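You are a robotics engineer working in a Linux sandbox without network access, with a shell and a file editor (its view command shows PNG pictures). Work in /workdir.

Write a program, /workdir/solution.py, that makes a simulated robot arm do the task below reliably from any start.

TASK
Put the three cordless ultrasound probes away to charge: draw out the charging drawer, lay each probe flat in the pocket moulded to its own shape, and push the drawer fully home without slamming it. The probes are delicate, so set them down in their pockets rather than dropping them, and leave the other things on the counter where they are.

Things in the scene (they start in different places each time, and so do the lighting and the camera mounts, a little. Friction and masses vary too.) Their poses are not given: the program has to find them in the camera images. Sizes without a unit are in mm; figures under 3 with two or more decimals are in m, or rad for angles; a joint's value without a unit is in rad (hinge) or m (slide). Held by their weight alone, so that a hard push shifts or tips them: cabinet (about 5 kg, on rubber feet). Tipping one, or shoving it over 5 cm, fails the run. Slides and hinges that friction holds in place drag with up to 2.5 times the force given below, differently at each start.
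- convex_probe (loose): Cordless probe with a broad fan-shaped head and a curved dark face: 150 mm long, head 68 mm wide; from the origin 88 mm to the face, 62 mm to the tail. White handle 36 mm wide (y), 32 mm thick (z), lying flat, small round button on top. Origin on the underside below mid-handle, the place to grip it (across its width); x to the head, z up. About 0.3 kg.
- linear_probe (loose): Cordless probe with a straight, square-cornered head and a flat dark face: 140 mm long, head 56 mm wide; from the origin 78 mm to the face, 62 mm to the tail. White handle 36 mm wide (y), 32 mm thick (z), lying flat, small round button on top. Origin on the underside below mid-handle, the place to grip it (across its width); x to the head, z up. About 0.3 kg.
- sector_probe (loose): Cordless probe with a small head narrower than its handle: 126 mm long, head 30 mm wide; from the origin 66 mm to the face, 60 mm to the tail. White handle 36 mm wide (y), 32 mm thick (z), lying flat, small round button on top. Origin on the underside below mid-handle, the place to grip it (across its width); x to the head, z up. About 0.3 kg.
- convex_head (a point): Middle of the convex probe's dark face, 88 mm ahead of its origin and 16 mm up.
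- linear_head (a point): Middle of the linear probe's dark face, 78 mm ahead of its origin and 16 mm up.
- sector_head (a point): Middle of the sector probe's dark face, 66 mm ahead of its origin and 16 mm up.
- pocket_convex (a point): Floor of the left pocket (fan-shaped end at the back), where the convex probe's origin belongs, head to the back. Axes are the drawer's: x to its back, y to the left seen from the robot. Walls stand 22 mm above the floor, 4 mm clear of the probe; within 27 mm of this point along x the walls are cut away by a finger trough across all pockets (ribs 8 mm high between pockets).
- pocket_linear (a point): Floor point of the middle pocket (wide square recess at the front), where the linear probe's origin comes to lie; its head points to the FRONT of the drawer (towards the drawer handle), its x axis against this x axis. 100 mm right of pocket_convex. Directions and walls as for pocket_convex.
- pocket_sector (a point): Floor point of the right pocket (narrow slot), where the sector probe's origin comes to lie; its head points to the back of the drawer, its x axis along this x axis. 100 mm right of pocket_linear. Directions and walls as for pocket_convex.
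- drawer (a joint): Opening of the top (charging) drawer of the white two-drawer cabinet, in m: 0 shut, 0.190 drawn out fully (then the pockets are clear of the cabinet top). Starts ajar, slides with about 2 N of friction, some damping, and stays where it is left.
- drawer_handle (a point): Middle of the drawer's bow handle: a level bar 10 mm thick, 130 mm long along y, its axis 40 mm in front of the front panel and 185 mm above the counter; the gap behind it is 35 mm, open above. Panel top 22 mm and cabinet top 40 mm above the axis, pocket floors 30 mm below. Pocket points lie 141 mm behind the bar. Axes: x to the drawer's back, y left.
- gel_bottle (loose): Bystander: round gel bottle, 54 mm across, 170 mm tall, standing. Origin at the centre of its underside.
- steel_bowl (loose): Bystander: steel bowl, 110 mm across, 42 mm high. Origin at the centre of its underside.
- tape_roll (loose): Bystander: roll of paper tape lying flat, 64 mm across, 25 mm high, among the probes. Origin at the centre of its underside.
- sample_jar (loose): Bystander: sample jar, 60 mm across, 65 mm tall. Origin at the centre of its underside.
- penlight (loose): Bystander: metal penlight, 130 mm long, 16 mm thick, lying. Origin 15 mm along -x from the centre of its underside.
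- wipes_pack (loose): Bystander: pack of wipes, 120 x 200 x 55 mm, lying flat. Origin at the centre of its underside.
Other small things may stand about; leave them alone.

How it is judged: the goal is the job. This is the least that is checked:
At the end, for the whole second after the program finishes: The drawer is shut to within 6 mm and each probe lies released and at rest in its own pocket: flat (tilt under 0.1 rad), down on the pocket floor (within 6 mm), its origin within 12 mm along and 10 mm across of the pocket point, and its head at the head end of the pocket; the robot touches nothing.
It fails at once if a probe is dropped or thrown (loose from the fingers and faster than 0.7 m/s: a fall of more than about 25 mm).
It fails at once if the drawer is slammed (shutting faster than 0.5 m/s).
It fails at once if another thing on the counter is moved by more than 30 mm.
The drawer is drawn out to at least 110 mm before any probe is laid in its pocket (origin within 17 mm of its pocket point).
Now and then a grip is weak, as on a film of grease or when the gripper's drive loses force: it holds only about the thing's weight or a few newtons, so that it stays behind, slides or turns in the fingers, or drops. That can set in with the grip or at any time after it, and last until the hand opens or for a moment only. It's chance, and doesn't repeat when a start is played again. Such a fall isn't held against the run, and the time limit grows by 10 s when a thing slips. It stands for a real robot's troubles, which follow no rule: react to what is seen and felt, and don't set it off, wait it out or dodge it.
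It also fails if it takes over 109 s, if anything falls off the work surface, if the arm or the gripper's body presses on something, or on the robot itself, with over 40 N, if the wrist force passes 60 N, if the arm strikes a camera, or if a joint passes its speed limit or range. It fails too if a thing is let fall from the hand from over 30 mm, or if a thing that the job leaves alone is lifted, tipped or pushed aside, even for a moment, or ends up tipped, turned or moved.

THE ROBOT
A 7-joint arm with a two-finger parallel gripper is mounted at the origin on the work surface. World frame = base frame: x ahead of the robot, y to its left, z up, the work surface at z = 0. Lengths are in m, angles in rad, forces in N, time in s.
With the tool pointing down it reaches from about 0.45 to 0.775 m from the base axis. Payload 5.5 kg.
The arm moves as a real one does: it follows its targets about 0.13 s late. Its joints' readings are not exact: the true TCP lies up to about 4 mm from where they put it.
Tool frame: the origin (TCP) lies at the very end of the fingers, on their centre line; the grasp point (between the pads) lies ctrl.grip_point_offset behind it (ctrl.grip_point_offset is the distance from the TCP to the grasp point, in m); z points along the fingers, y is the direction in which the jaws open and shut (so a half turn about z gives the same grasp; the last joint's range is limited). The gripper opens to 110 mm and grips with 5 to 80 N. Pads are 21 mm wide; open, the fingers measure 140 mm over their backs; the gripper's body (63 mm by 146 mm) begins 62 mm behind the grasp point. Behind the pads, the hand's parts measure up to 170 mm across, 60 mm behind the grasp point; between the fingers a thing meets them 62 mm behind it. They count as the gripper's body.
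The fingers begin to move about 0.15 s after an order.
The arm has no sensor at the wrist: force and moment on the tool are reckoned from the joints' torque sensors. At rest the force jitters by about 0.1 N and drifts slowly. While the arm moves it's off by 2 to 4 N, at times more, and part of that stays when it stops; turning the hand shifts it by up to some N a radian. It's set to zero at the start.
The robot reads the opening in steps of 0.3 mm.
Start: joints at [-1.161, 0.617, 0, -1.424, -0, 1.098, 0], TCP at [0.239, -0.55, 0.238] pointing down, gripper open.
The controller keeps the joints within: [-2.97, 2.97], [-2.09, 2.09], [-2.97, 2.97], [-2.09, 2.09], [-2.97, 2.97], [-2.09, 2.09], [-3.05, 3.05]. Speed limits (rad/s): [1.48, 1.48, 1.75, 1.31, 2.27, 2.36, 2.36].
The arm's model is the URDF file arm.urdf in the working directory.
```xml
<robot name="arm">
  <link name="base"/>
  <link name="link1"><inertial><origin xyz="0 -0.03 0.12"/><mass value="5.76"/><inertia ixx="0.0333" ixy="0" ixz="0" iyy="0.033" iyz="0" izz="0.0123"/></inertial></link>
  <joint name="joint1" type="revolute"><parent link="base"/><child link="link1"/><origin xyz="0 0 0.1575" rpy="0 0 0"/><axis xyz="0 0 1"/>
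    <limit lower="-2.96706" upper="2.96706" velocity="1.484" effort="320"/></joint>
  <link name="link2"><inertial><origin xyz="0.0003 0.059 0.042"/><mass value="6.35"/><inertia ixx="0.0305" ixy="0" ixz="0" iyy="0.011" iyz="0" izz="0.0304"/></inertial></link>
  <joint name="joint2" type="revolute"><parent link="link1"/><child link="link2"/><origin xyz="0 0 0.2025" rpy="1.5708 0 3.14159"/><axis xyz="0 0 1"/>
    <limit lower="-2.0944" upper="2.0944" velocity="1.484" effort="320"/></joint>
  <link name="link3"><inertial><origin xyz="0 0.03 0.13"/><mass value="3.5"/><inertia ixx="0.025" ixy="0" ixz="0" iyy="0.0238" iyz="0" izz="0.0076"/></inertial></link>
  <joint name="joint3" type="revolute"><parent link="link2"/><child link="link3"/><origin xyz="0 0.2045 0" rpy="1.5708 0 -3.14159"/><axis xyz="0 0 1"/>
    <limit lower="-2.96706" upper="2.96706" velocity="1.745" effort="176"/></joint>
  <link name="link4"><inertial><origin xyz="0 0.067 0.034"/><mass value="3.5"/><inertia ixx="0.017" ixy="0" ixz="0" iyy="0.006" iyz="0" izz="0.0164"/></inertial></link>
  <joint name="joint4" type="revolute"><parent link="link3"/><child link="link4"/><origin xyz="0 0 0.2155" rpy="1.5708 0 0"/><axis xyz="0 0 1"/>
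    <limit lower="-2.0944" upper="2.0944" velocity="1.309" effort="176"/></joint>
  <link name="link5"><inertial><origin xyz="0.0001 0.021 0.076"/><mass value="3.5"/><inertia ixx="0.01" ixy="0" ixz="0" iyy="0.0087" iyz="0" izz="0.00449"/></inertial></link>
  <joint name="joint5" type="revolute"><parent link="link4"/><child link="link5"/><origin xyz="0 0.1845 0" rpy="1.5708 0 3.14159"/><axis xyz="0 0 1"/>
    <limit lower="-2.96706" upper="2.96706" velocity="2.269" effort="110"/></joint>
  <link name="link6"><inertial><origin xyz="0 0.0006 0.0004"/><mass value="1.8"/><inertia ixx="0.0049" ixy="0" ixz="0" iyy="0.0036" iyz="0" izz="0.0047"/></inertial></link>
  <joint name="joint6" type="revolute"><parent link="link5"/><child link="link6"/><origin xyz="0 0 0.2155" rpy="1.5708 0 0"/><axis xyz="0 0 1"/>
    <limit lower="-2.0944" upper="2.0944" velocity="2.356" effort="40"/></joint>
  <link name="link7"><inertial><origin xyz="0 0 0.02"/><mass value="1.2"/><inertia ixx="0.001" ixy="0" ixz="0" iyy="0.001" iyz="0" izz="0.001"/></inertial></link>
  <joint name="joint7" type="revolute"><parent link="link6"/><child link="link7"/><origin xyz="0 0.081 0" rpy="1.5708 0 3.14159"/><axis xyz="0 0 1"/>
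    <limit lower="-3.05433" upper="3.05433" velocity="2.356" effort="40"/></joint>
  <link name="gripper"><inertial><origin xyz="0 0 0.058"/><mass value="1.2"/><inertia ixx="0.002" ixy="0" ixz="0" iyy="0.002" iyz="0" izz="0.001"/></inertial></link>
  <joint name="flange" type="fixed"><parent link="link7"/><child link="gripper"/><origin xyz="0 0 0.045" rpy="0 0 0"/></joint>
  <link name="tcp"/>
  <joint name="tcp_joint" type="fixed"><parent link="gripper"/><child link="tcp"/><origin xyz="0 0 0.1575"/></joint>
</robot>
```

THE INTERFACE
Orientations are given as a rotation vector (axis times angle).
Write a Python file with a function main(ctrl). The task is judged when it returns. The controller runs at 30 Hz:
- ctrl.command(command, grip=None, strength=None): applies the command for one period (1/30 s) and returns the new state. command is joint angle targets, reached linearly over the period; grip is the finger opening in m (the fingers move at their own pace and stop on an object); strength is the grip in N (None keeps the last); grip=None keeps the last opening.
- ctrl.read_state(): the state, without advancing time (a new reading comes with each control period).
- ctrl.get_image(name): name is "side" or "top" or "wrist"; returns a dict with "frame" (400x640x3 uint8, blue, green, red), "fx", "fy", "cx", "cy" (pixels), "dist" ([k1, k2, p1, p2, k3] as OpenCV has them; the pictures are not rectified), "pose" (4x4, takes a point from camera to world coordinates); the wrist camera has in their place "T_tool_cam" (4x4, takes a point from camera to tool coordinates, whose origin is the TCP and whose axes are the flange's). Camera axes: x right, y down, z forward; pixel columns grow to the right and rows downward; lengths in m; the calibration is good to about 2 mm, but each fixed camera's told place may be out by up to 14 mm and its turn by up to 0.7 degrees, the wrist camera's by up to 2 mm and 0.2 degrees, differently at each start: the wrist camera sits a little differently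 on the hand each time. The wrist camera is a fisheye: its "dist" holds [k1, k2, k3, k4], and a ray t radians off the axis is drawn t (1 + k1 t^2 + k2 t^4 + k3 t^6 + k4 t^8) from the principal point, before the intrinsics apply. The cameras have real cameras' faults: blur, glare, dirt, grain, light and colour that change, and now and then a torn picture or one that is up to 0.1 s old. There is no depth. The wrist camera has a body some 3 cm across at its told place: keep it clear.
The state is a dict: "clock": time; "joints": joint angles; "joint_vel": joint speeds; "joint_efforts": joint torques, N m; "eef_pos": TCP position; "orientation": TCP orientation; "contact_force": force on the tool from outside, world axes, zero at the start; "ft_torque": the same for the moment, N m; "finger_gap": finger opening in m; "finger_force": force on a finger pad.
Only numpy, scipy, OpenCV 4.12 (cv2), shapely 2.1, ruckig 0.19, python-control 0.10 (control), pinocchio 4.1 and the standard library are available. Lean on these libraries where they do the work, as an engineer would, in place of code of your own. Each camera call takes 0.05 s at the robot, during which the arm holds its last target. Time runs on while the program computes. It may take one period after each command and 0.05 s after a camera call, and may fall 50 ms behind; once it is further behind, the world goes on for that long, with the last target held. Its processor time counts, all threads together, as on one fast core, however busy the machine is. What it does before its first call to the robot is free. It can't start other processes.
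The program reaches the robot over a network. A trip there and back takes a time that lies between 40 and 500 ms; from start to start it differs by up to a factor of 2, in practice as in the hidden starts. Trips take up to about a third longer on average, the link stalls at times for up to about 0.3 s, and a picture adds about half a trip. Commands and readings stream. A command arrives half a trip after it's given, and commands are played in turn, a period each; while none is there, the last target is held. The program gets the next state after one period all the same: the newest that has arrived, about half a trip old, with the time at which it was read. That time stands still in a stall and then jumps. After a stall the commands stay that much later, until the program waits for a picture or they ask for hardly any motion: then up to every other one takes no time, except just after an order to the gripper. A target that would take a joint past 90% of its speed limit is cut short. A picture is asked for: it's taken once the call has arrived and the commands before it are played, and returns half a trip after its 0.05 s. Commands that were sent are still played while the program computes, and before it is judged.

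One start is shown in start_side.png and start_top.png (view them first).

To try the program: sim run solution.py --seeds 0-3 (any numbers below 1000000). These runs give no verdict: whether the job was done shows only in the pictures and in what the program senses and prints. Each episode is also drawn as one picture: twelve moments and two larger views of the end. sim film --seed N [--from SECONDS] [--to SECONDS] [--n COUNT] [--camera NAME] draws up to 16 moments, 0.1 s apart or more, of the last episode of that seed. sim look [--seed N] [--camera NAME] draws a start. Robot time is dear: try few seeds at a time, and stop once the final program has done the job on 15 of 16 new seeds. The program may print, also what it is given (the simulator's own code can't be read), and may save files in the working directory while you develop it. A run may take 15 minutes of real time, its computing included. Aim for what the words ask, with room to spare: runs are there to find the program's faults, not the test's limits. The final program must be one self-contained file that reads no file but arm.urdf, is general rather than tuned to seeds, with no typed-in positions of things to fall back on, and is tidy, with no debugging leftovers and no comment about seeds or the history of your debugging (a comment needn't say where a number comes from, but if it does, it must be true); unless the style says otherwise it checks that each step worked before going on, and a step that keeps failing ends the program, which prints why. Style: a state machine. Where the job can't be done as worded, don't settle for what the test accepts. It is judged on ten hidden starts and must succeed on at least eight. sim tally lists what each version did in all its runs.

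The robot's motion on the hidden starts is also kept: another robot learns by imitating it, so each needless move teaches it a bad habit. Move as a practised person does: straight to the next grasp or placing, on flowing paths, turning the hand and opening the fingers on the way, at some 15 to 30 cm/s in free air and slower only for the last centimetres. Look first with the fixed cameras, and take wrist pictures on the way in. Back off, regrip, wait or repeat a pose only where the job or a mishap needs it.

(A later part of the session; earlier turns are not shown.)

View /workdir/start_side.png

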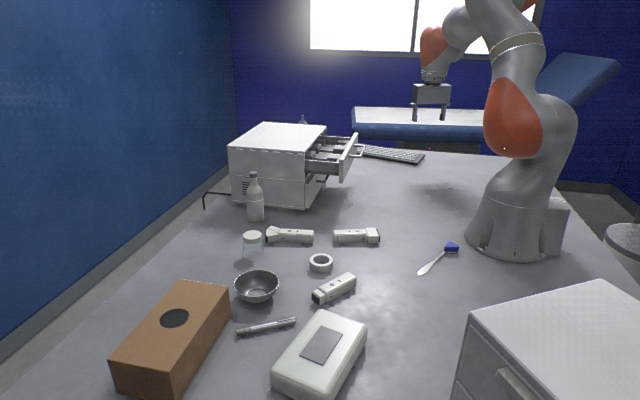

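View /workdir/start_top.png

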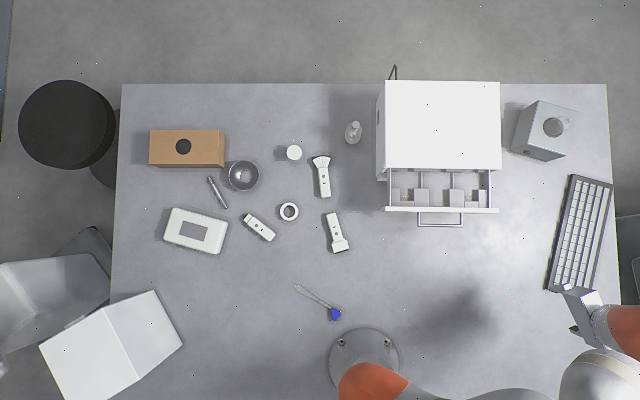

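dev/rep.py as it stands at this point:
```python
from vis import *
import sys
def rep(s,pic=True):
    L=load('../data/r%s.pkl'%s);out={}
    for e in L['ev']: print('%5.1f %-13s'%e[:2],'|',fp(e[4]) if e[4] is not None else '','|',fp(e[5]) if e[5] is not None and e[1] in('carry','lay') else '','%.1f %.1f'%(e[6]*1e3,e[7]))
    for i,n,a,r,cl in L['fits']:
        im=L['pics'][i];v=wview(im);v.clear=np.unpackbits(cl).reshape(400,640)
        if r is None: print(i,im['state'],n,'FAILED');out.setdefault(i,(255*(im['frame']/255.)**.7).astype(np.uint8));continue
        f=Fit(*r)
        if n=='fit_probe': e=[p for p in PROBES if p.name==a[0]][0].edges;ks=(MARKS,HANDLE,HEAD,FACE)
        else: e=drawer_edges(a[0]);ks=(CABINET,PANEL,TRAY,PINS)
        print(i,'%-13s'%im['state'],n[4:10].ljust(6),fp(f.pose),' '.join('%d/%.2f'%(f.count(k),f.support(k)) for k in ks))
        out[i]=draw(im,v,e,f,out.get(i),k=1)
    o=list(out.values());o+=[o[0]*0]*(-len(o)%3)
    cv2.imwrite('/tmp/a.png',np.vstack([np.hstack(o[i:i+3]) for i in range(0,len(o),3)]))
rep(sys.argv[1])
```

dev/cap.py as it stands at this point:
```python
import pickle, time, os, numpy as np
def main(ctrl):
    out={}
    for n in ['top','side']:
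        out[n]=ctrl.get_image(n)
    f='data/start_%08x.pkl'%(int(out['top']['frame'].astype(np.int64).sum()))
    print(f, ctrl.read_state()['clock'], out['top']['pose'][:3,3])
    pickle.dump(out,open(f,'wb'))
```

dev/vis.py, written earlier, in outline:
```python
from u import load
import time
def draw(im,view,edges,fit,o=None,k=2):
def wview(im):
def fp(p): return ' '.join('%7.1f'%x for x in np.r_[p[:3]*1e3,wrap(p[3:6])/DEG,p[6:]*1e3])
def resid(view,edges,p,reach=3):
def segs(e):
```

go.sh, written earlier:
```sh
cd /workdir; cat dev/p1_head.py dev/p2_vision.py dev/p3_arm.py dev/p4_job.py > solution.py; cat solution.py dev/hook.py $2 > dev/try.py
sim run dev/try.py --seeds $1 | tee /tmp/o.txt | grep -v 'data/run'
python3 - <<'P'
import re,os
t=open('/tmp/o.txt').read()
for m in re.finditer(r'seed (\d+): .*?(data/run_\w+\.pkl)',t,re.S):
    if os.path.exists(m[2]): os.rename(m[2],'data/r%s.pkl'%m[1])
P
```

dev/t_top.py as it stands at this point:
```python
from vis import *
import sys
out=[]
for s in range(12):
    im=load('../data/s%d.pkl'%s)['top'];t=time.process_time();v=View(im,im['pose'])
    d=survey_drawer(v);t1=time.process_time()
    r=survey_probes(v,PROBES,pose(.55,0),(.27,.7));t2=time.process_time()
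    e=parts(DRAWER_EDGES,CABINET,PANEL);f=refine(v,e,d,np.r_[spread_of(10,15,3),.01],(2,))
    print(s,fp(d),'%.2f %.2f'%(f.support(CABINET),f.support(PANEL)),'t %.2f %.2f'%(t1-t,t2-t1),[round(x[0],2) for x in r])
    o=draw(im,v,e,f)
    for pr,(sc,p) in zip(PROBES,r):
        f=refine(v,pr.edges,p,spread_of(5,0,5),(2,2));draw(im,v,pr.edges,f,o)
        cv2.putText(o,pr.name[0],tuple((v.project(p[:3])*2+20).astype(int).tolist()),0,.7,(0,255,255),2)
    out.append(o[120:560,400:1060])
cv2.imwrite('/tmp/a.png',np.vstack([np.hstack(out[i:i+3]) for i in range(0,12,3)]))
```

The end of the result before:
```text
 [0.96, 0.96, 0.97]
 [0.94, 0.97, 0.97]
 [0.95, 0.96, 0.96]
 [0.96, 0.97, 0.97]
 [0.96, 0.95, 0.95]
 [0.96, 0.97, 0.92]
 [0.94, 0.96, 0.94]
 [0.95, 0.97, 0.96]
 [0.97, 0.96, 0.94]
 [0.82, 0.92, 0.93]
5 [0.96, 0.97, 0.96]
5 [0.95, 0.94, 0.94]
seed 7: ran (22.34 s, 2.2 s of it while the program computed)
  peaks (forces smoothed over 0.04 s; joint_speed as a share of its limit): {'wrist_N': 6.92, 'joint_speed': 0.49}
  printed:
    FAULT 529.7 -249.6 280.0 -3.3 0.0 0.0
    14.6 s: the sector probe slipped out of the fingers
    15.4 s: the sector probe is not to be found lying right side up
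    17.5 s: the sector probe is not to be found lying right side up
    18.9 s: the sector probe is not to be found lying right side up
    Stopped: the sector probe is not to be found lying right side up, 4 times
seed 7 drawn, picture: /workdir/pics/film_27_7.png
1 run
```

```bash
cd /workdir/dev; python3 rep.py 7 | tail -20
```

View /tmp/a.png

```text
 13.9 sight_pocket  |   408.8  -173.0     1.1    -8.7     0.0     0.0   185.3 |  0.3 1.0
 14.6 search        |   408.8  -173.0     1.1    -8.7     0.0     0.0   185.3 |  0.3 1.0
 15.4 search        |   408.8  -173.0     1.1    -8.7     0.0     0.0   185.3 |  0.3 1.0
 17.5 search        |   408.8  -173.0     1.1    -8.7     0.0     0.0   185.3 |  0.3 1.0
 18.9 search        |   408.8  -173.0     1.1    -8.7     0.0     0.0   185.3 |  0.3 1.0
1 sight_drawer  drawer   514.4  -189.1     1.1    -8.7     0.0     0.0    78.4 44/0.86 91/0.95 71/0.77 35/0.97
2 pull          drawer   408.7  -173.2     0.4    -8.8     0.0     0.0   185.0 0/0.00 44/0.79 59/0.87 33/0.92
3 sight_probe   probe    452.8   374.9     0.5    74.2     0.0     0.0 28/1.00 68/0.97 12/1.00 12/1.00
5 search fit_probe FAILED
5 search fit_probe FAILED
5 search fit_probe FAILED
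7 search fit_probe FAILED
7 search fit_probe FAILED
7 search fit_probe FAILED
9 search fit_probe FAILED
9 search fit_probe FAILED
9 search fit_probe FAILED
11 search fit_probe FAILED
11 search fit_probe FAILED
11 search fit_probe FAILED
```

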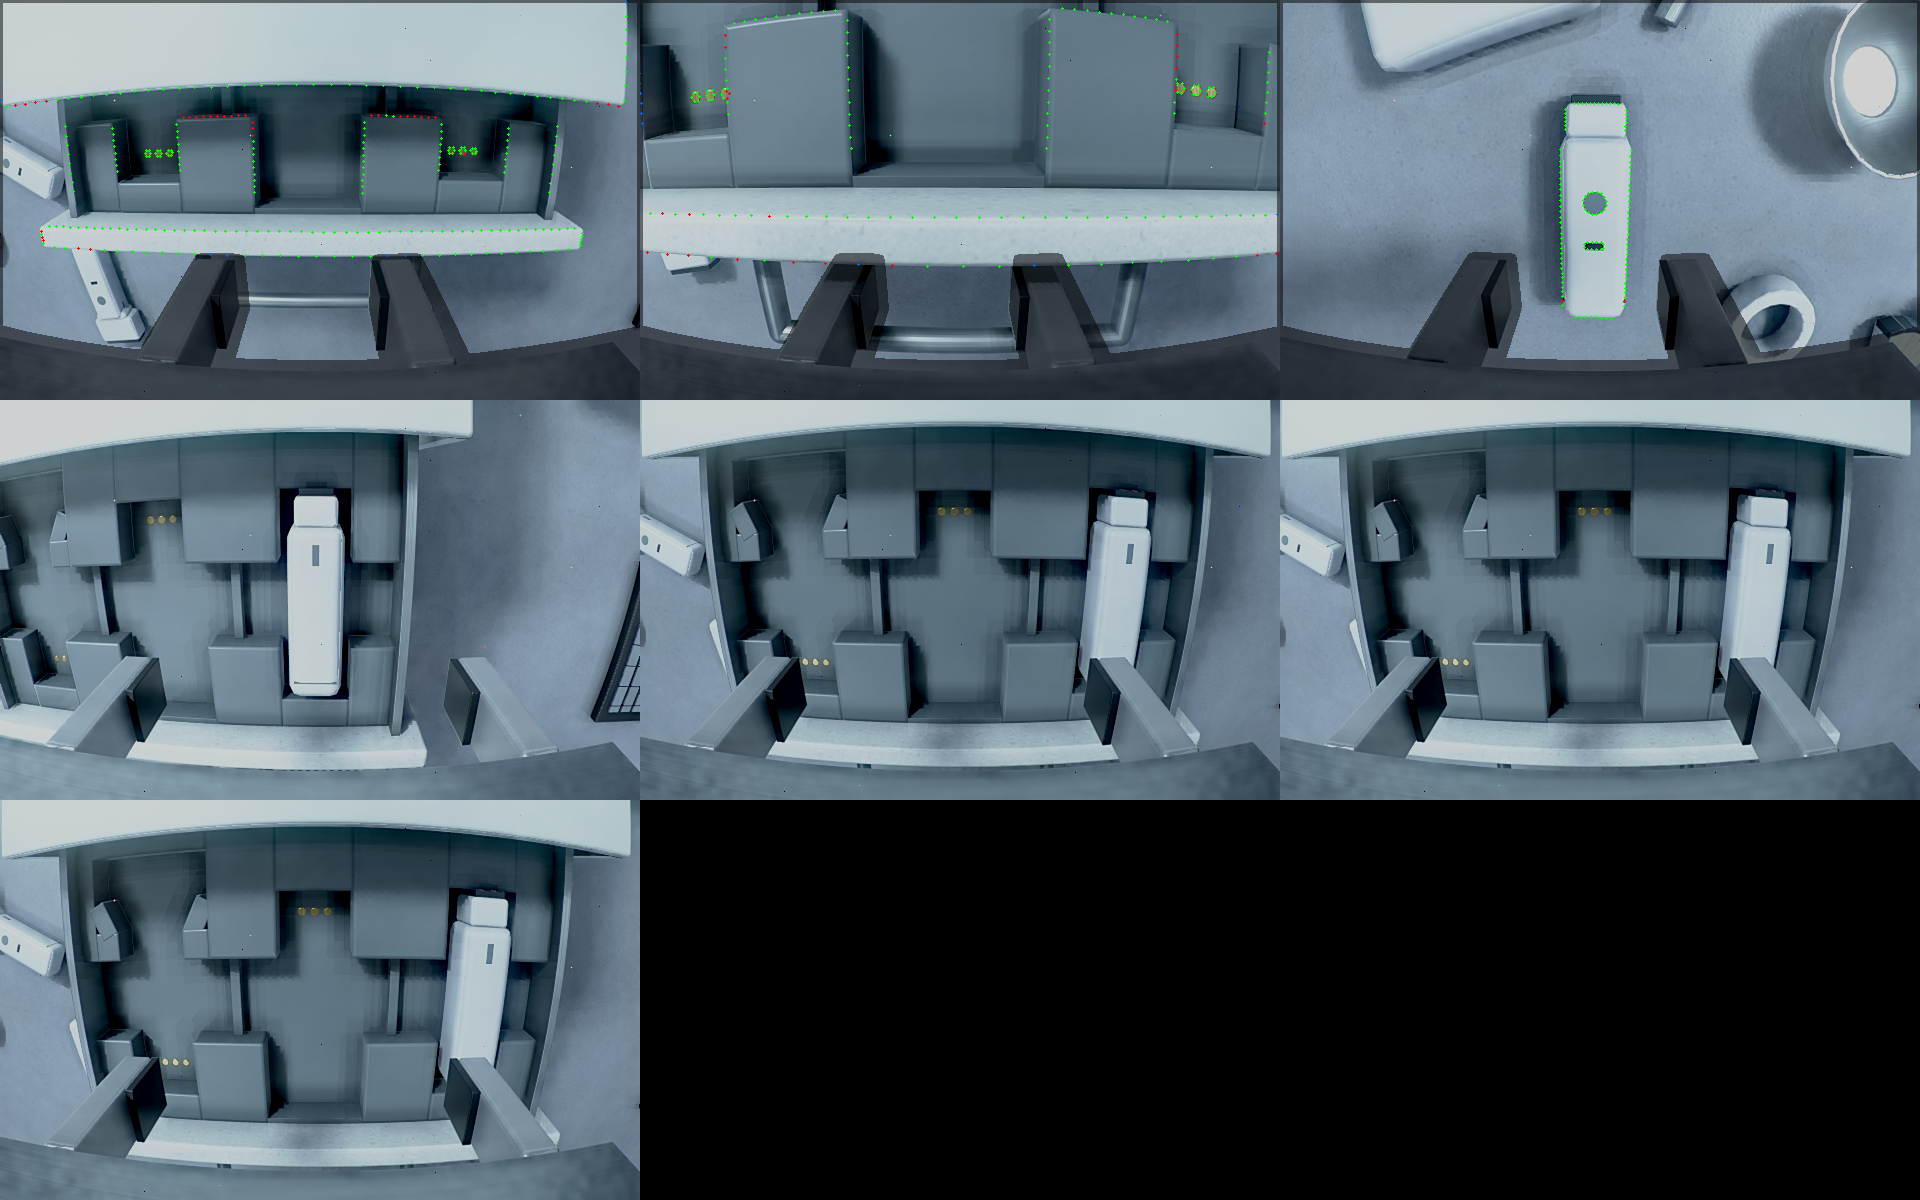

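```bash
cd /workdir/dev; sed -i "s/^_Y=.*/_Y={'sector probe':.25,'linear probe':.075,'convex probe':-.07}/" drop.py; bash go.sh 7 dev/drop.py; python3 rep.py 7 | grep -v '|'
```

View /tmp/a.png

```text
seed 7: ran (33.07 s, 0.81 s of it while the program computed)
  peaks (forces smoothed over 0.04 s; joint_speed as a share of its limit): {'wrist_N': 13.15, 'joint_speed': 0.65}
  printed:
    FAULT 466.1 272.4 155.3 61.2 0.0 0.0
    12.4 s: the sector probe slipped out of the fingers
    23.3 s: the sector probe is in its pocket
    23.3 s: the drawer is in the way of the linear probe
    28.0 s: the drawer is shut
    Stopped: the arm cannot reach [0.409 0.074 0.103]
seed 7 drawn, picture: /workdir/pics/film_28_7.png
1 run
1 sight_drawer  drawer   514.4  -189.1     1.1    -8.7     0.0     0.0    78.4 44/0.86 90/0.94 71/0.77 35/0.97
2 pull          drawer   408.7  -173.1     0.3    -8.8     0.0     0.0   185.0 0/0.00 42/0.75 58/0.85 33/0.92
3 sight_probe   probe    452.8   374.9     0.4    74.2     0.0     0.0 28/1.00 68/0.97 12/1.00 12/1.00
4 search        probe    464.0   265.5    -0.9    57.4     0.2    -5.7 28/1.00 39/1.00 6/1.00 12/1.00
4 search fit_probe FAILED
4 search fit_probe FAILED
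5 sight_probe   probe    461.6   264.5     0.1    57.6    -0.9    -1.2 28/1.00 68/0.97 12/1.00 12/1.00
6 sight_pocket  probe    532.8  -290.8   266.9    -8.5     1.0     0.0 28/1.00 12/0.71 7/0.58 12/1.00
6 sight_pocket  drawer   408.3  -173.2     1.3    -8.8     0.0     0.0   184.8 32/0.97 25/1.00 109/0.93 24/0.86
7 release       probe    531.8  -293.6   156.6    -8.6     1.1     0.0 28/1.00 32/0.94 12/1.00 12/1.00
8 sight_probe   probe    459.7    76.0    -0.5  -178.4     0.0     0.0 28/1.00 35/0.60 16/1.00 17/1.00
```

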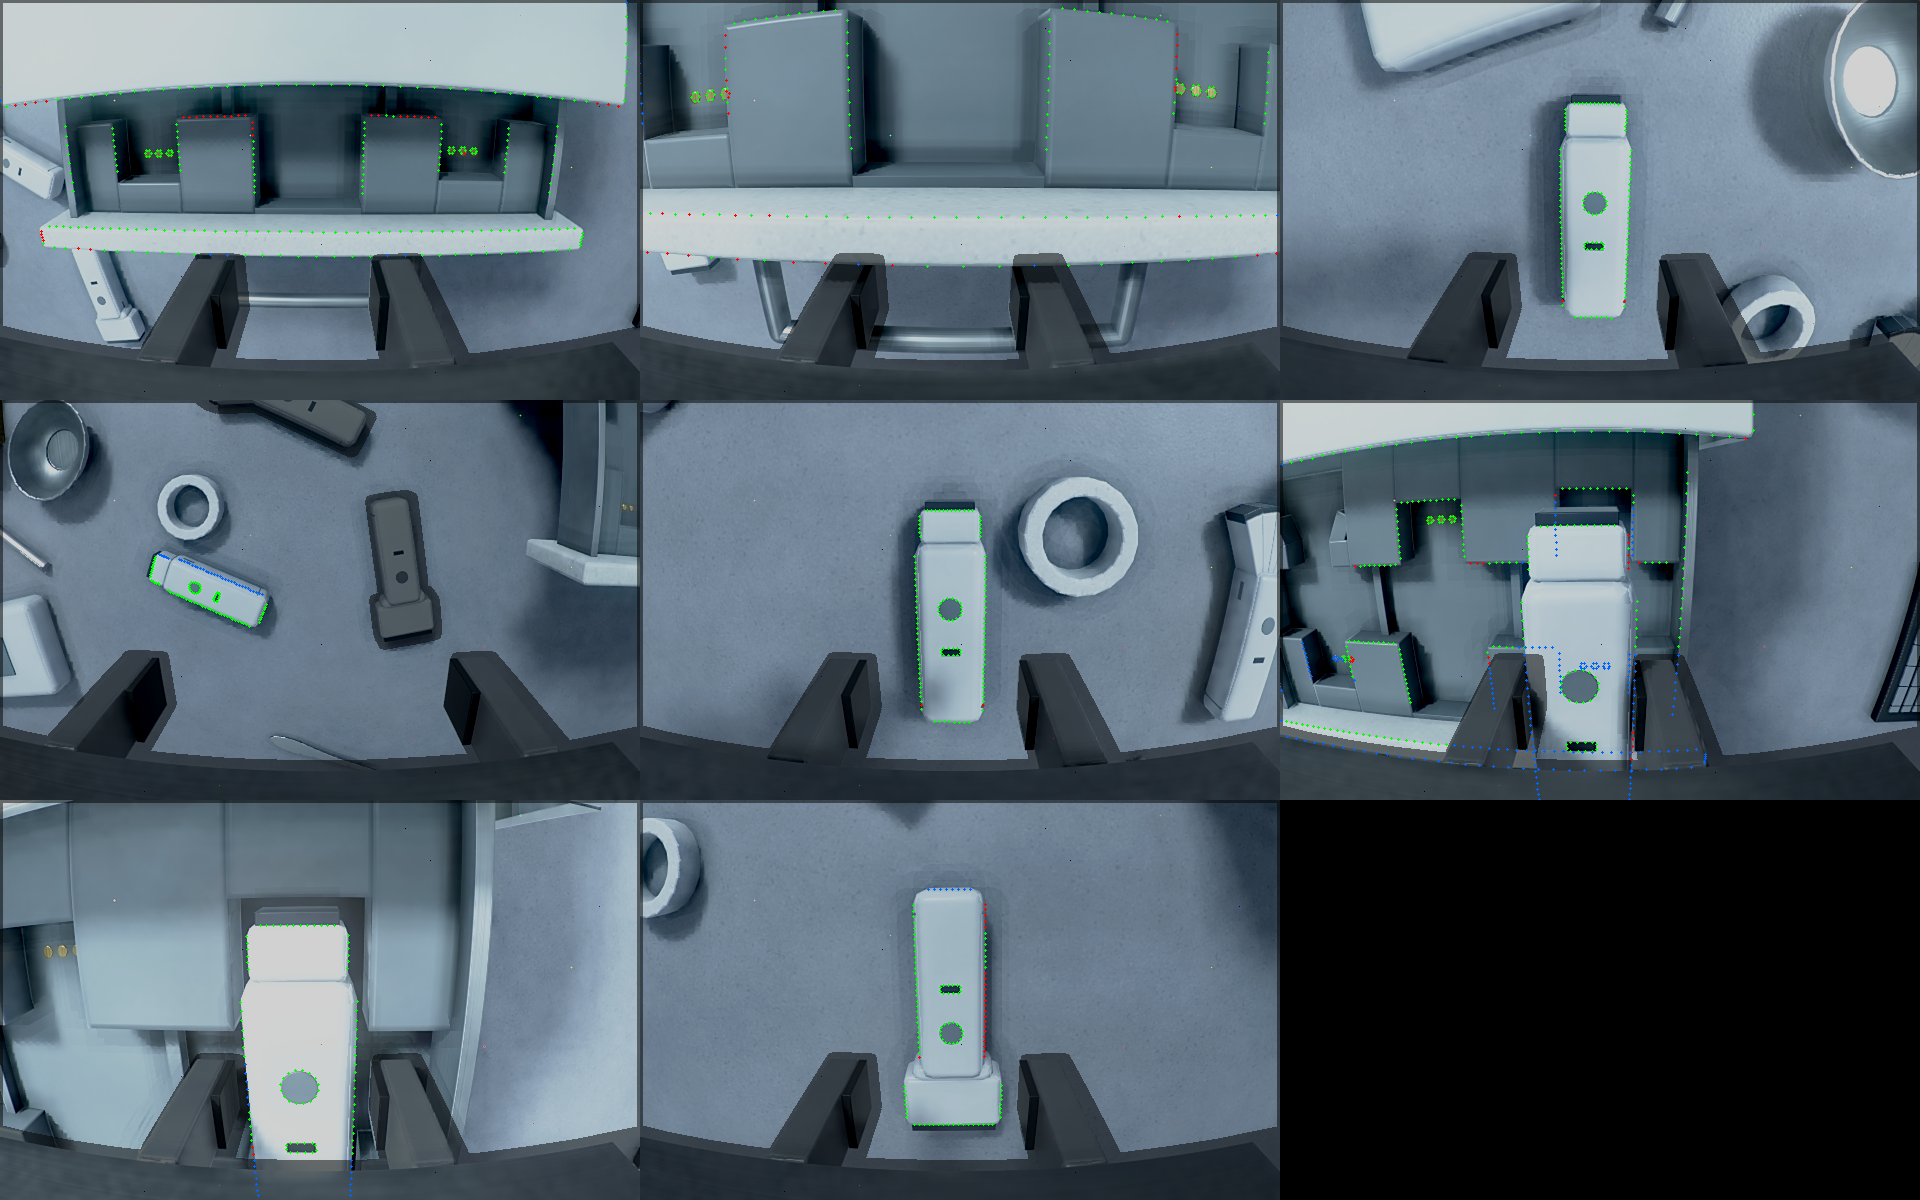

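```bash
cd /workdir; cat > dev/width.py <<'E'
def _sp(self):
    arm=self.arm
    def at(x,y,z): return compose(self.drawer,pose(x,y,z))
    self.travel(self.route(at(.047,.1715+.092,.105),EMPTY_HEIGHT,(PICK_GAP,FIRM)))
    for z in (.105,.04):
        self.travel([Leg(at(.047,.1715+.088,z),.1)]);arm.wait(lambda:False,.6);f0=arm.force
        arm.move([Leg(at(.047,.1715+.064,z),.004)],stop=lambda:np.linalg.norm(arm.force-f0)>4)
        print(z,'contact at',(relative(self.drawer,pose(*arm.state['eef_pos']))[1]-.1715)*1e3,arm.force-f0,'arm side offset unknown')
        self.travel([Leg(at(.047,.1715+.088,z),.05)])
    self.travel([Leg(pose(.5,.5,.3,0))]);arm.move([Leg(pose(.5,.62,.3,np.pi/2))]);arm.wait(lambda:False,.4);arm.ctrl.get_image('side')
    arm.grip(.11,25,lambda:arm.gap>.108);arm.wait(lambda:False,.2);arm.ctrl.get_image('side')
Job.sight_probe=_sp
E
bash dev/go.sh 7 dev/width.py
sim run dev/cap.py --seeds 12-41 > /tmp/o.txt; python3 - <<'E'
import re,os
t=open('/tmp/o.txt').read()
for m in re.finditer(r'seed (\d+):.*?(data/start_\w+\.pkl)',t,re.S): os.rename(m[2],'data/s%s.pkl'%m[1])
E
cd dev; python3 - <<'E'
from vis import *
L=load('../data/r7.pkl');cv2.imwrite('/tmp/a.png',np.hstack([p['frame'] for p in L['pics'][-2:]]))
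exec(open('p3_arm.py').read()+open('p4_job.py').read())
for s in range(42):
    im=load('../data/s%d.pkl'%s)['top'];v=View(im,im['pose']);d=survey_drawer(v);r=survey_probes(v,PROBES,pose(.55,0),(.27,.7))
    j=Job.__new__(Job);j.drawer=d;o=[]
    for p,(sc,l) in zip(PROBES,r):
        h=compose(l,pose(p.grip_x,0,0,p.pocket[3]))
        o.append('%.2f (%3.0f %3.0f %4.0f) %3.0f'%(sc,l[0]*1e3,l[1]*1e3,wrap(h[3])/DEG,1e3*footprint(h,(-.0315,.0315),(-.073,.073)).union(footprint(h,(0,.09),(-.015,.015))).distance(j.furniture(.185))))
    print(s,fp(d[[0,1,2,3,4,5,6]])[:32],'%.0f'%(d[6]*1e3),' | '.join(o))
E
```

View /tmp/a.png

```text
seed 7: ran (25.62 s, 0.53 s of it while the program computed)
  peaks (forces smoothed over 0.04 s; joint_speed as a share of its limit): {'wrist_N': 9.73, 'joint_speed': 0.67}
  printed:
    0.105 contact at 71.53312265079245 [ 0.43550939 10.87628458  2.25823287] arm side offset unknown
    0.04 contact at 70.0263546394213 [-0.05263935 10.45742916  0.34857579] arm side offset unknown
    Stopped: the arm cannot reach [0.5   0.613 0.3  ]
seed 7 drawn, picture: /workdir/pics/film_29_7.png
1 run
0   490.3  -206.3     0.0   -11.8  109 0.96 (442 392   60) 358 | 0.96 (656 173   62) 174 | 0.97 (469 109   28)  61
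1   500.3  -188.2     0.0    -0.5  79 0.94 (591 186   -8) 124 | 0.97 (459 383    8) 318 | 0.97 (427 135   32)  73
2   535.1  -204.0     0.0   -10.4  63 0.95 (634 181   -5) 146 | 0.96 (464 366   51) 308 | 0.96 (462 100   58)  62
3   515.9  -240.6     0.0    -4.7  66 0.96 (437  89    7)  76 | 0.97 (461 378   18) 357 | 0.97 (607 140   48) 149
4   491.6  -199.7     0.0   -11.0  97 0.96 (618 177   72) 181 | 0.95 (426 120   18)  75 | 0.95 (464 402   62) 368
5   527.9  -196.0     0.0    -8.7  64 0.96 (650 163   15) 120 | 0.97 (433  98   18)  43 | 0.92 (480 395  -18) 325
6   468.3  -220.8     0.0    -6.7  120 0.94 (602 127  -19) 107 | 0.96 (443 104  -21)  74 | 0.94 (474 385   43) 362
7   515.0  -192.2     0.0    -8.5  79 0.95 (452 372   75) 336 | 0.97 (461  72    1)   9 | 0.96 (623 143   55) 119
8   506.3  -226.8     0.0    -8.6  88 0.97 (634 127   11) 115 | 0.96 (442  97   22)  72 | 0.94 (440 356    0) 328
9   503.4  -225.2     0.0    -2.8  103 0.82 (487 406    7) 378 | 0.92 (636 161  -23) 140 | 0.93 (475 124  -22)  91
10   517.4  -215.7     0.0    -4.5  68 0.96 (460 376   60) 353 | 0.97 (642 172   48) 147 | 0.96 (426 117   57)  94
11   500.9  -206.6     0.0   -10.9  68 0.95 (427 356   41) 301 | 0.94 (615 148   42) 121 | 0.94 (447  78   68)  57
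12   497.7  -203.7     0.0    -5.7  95 0.93 (480 363   25) 309 | 0.96 (461 100   48)  50 | 0.95 (649 164   68) 163
13   541.9  -184.7     0.0    -8.6  65 0.92 (466 401   29) 323 | 0.94 (662 153  -15) 102 | 0.94 (476 115   67)  70
14   496.6  -222.4     0.0    -1.1  99 0.95 (463 380    0) 353 | 0.96 (439 123   40)  90 | 0.96 (626 180   23) 154
15   469.8  -230.6     0.0    -6.5  120 0.97 (455 125   75) 137 | 0.96 (642 157   67) 173 | 0.96 (448 392   12) 371
16   483.1  -224.2     0.0    -7.6  99 0.95 (409 108   40)  82 | 0.95 (631 128   -9) 120 | 0.93 (458 387  -18) 350
17   508.6  -219.0     0.0    -7.3  73 0.97 (419 110   31)  74 | 0.94 (464 404  -15) 363 | 0.96 (586 155   48) 145
18   474.7  -180.4     0.0   -10.6  119 0.95 (610 152   48) 114 | 0.94 (448 114   65)  55 | 0.93 (481 402   23) 329
19   523.2  -172.4     0.0   -10.4  81 0.96 (656 190   18) 127 | 0.97 (463 126   19)  45 | 0.94 (470 397    8) 312
20   498.0  -229.8     0.0    -5.2  85 0.94 (416  66   57)  52 | 0.96 (429 341    7) 319 | 0.95 (620 150   45) 150
21   508.0  -185.3     0.0   -10.7  99 0.97 (475 108   -1)  39 | 0.97 (647 152   73) 137 | 0.96 (453 408   70) 366
22   491.6  -238.8     0.0    -4.3  88 0.96 (445 358   19) 339 | 0.97 (460 113   23)  92 | 0.96 (625 156  -18) 148
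23   491.4  -205.4     0.0   -10.8  101 0.96 (625 141   30) 116 | 0.96 (456 358  -17) 306 | 0.97 (456  78   47)  38
24   482.7  -203.8     0.0    -5.4  95 0.96 (629 183  -18) 146 | 0.97 (434 136   68) 102 | 0.96 (420 407   50) 367
25   515.5  -245.2     0.0    -6.8  61 0.92 (458 350   37) 336 | 0.95 (414 121   12) 113 | 0.93 (598 164  -12) 165
26   459.5  -228.8     0.0    -3.8  110 0.96 (427 114   30)  88 | 0.96 (593 161   72) 169 | 0.96 (443 366   30) 343
27   488.2  -221.2     0.0    -7.4  116 0.95 (657 145   50) 146 | 0.96 (465  69   62)  49 | 0.96 (484 358    7) 327
28   533.5  -177.1     0.0   -10.4  64 0.96 (427 131   -5)  56 | 0.96 (634 161   57) 113 | 0.93 (427 411   30) 329
29   515.3  -212.4     0.0    -7.9  68 0.95 (610 168   60) 161 | 0.97 (415  92   73)  64 | 0.93 (470 377  -22) 324
30   467.7  -227.9     0.0    -4.3  109 0.96 (438 364   39) 340 | 0.96 (449  85   65)  75 | 0.93 (617 136   17) 123
31   510.2  -232.8     0.0    -6.2  101 0.93 (434  81    5)  66 | 0.94 (631 162   47) 157 | 0.95 (459 375   73) 387
32   480.2  -183.9     0.0    -7.8  102 0.96 (622 169   19) 115 | 0.94 (475 395   35) 319 | 0.97 (463 146   57)  98
33   488.8  -202.6     0.0    -8.8  96 0.97 (431 115   55)  72 | 0.96 (445 355  -13) 300 | 0.97 (625 143   -3) 113
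34   486.1  -212.2     0.0    -3.8  90 0.95 (435 381   67) 362 | 0.94 (645 164   52) 139 | 0.95 (452 108   27)  68
35   519.7  -233.5     0.0    -0.3  67 0.96 (413  96  -18)  77 | 0.97 (647 171   72) 172 | 0.95 (447 351   57) 350
36   479.6  -222.9     0.0    -6.7  102 0.97 (436  97   -3)  67 | 0.97 (604 141   42) 125 | 0.96 (474 356    2) 326
37   522.8  -212.8     0.0    -3.1  79 0.96 (445 123    7)  86 | 0.96 (442 386    2) 348 | 0.96 (613 173   -5) 141
38   481.2  -222.1     0.0    -4.2  117 0.95 (635 146   15) 125 | 0.96 (474 379   48) 350 | 0.96 (427 128   20) 103
39   497.1  -211.4     0.0    -7.8  96 0.96 (443 355   32) 310 | 0.97 (456  78   -1)  36 | 0.96 (636 165   68) 176
40   477.1  -200.6     0.0   -10.8  102 0.96 (618 124   -1)  94 | 0.97 (444  89   38)  30 | 0.95 (418 340   35) 288
41   475.7  -204.9     0.0    -2.0  113 0.96 (439 389   67) 364 | 0.97 (420 109   10)  68 | 0.95 (619 174   12) 132
```

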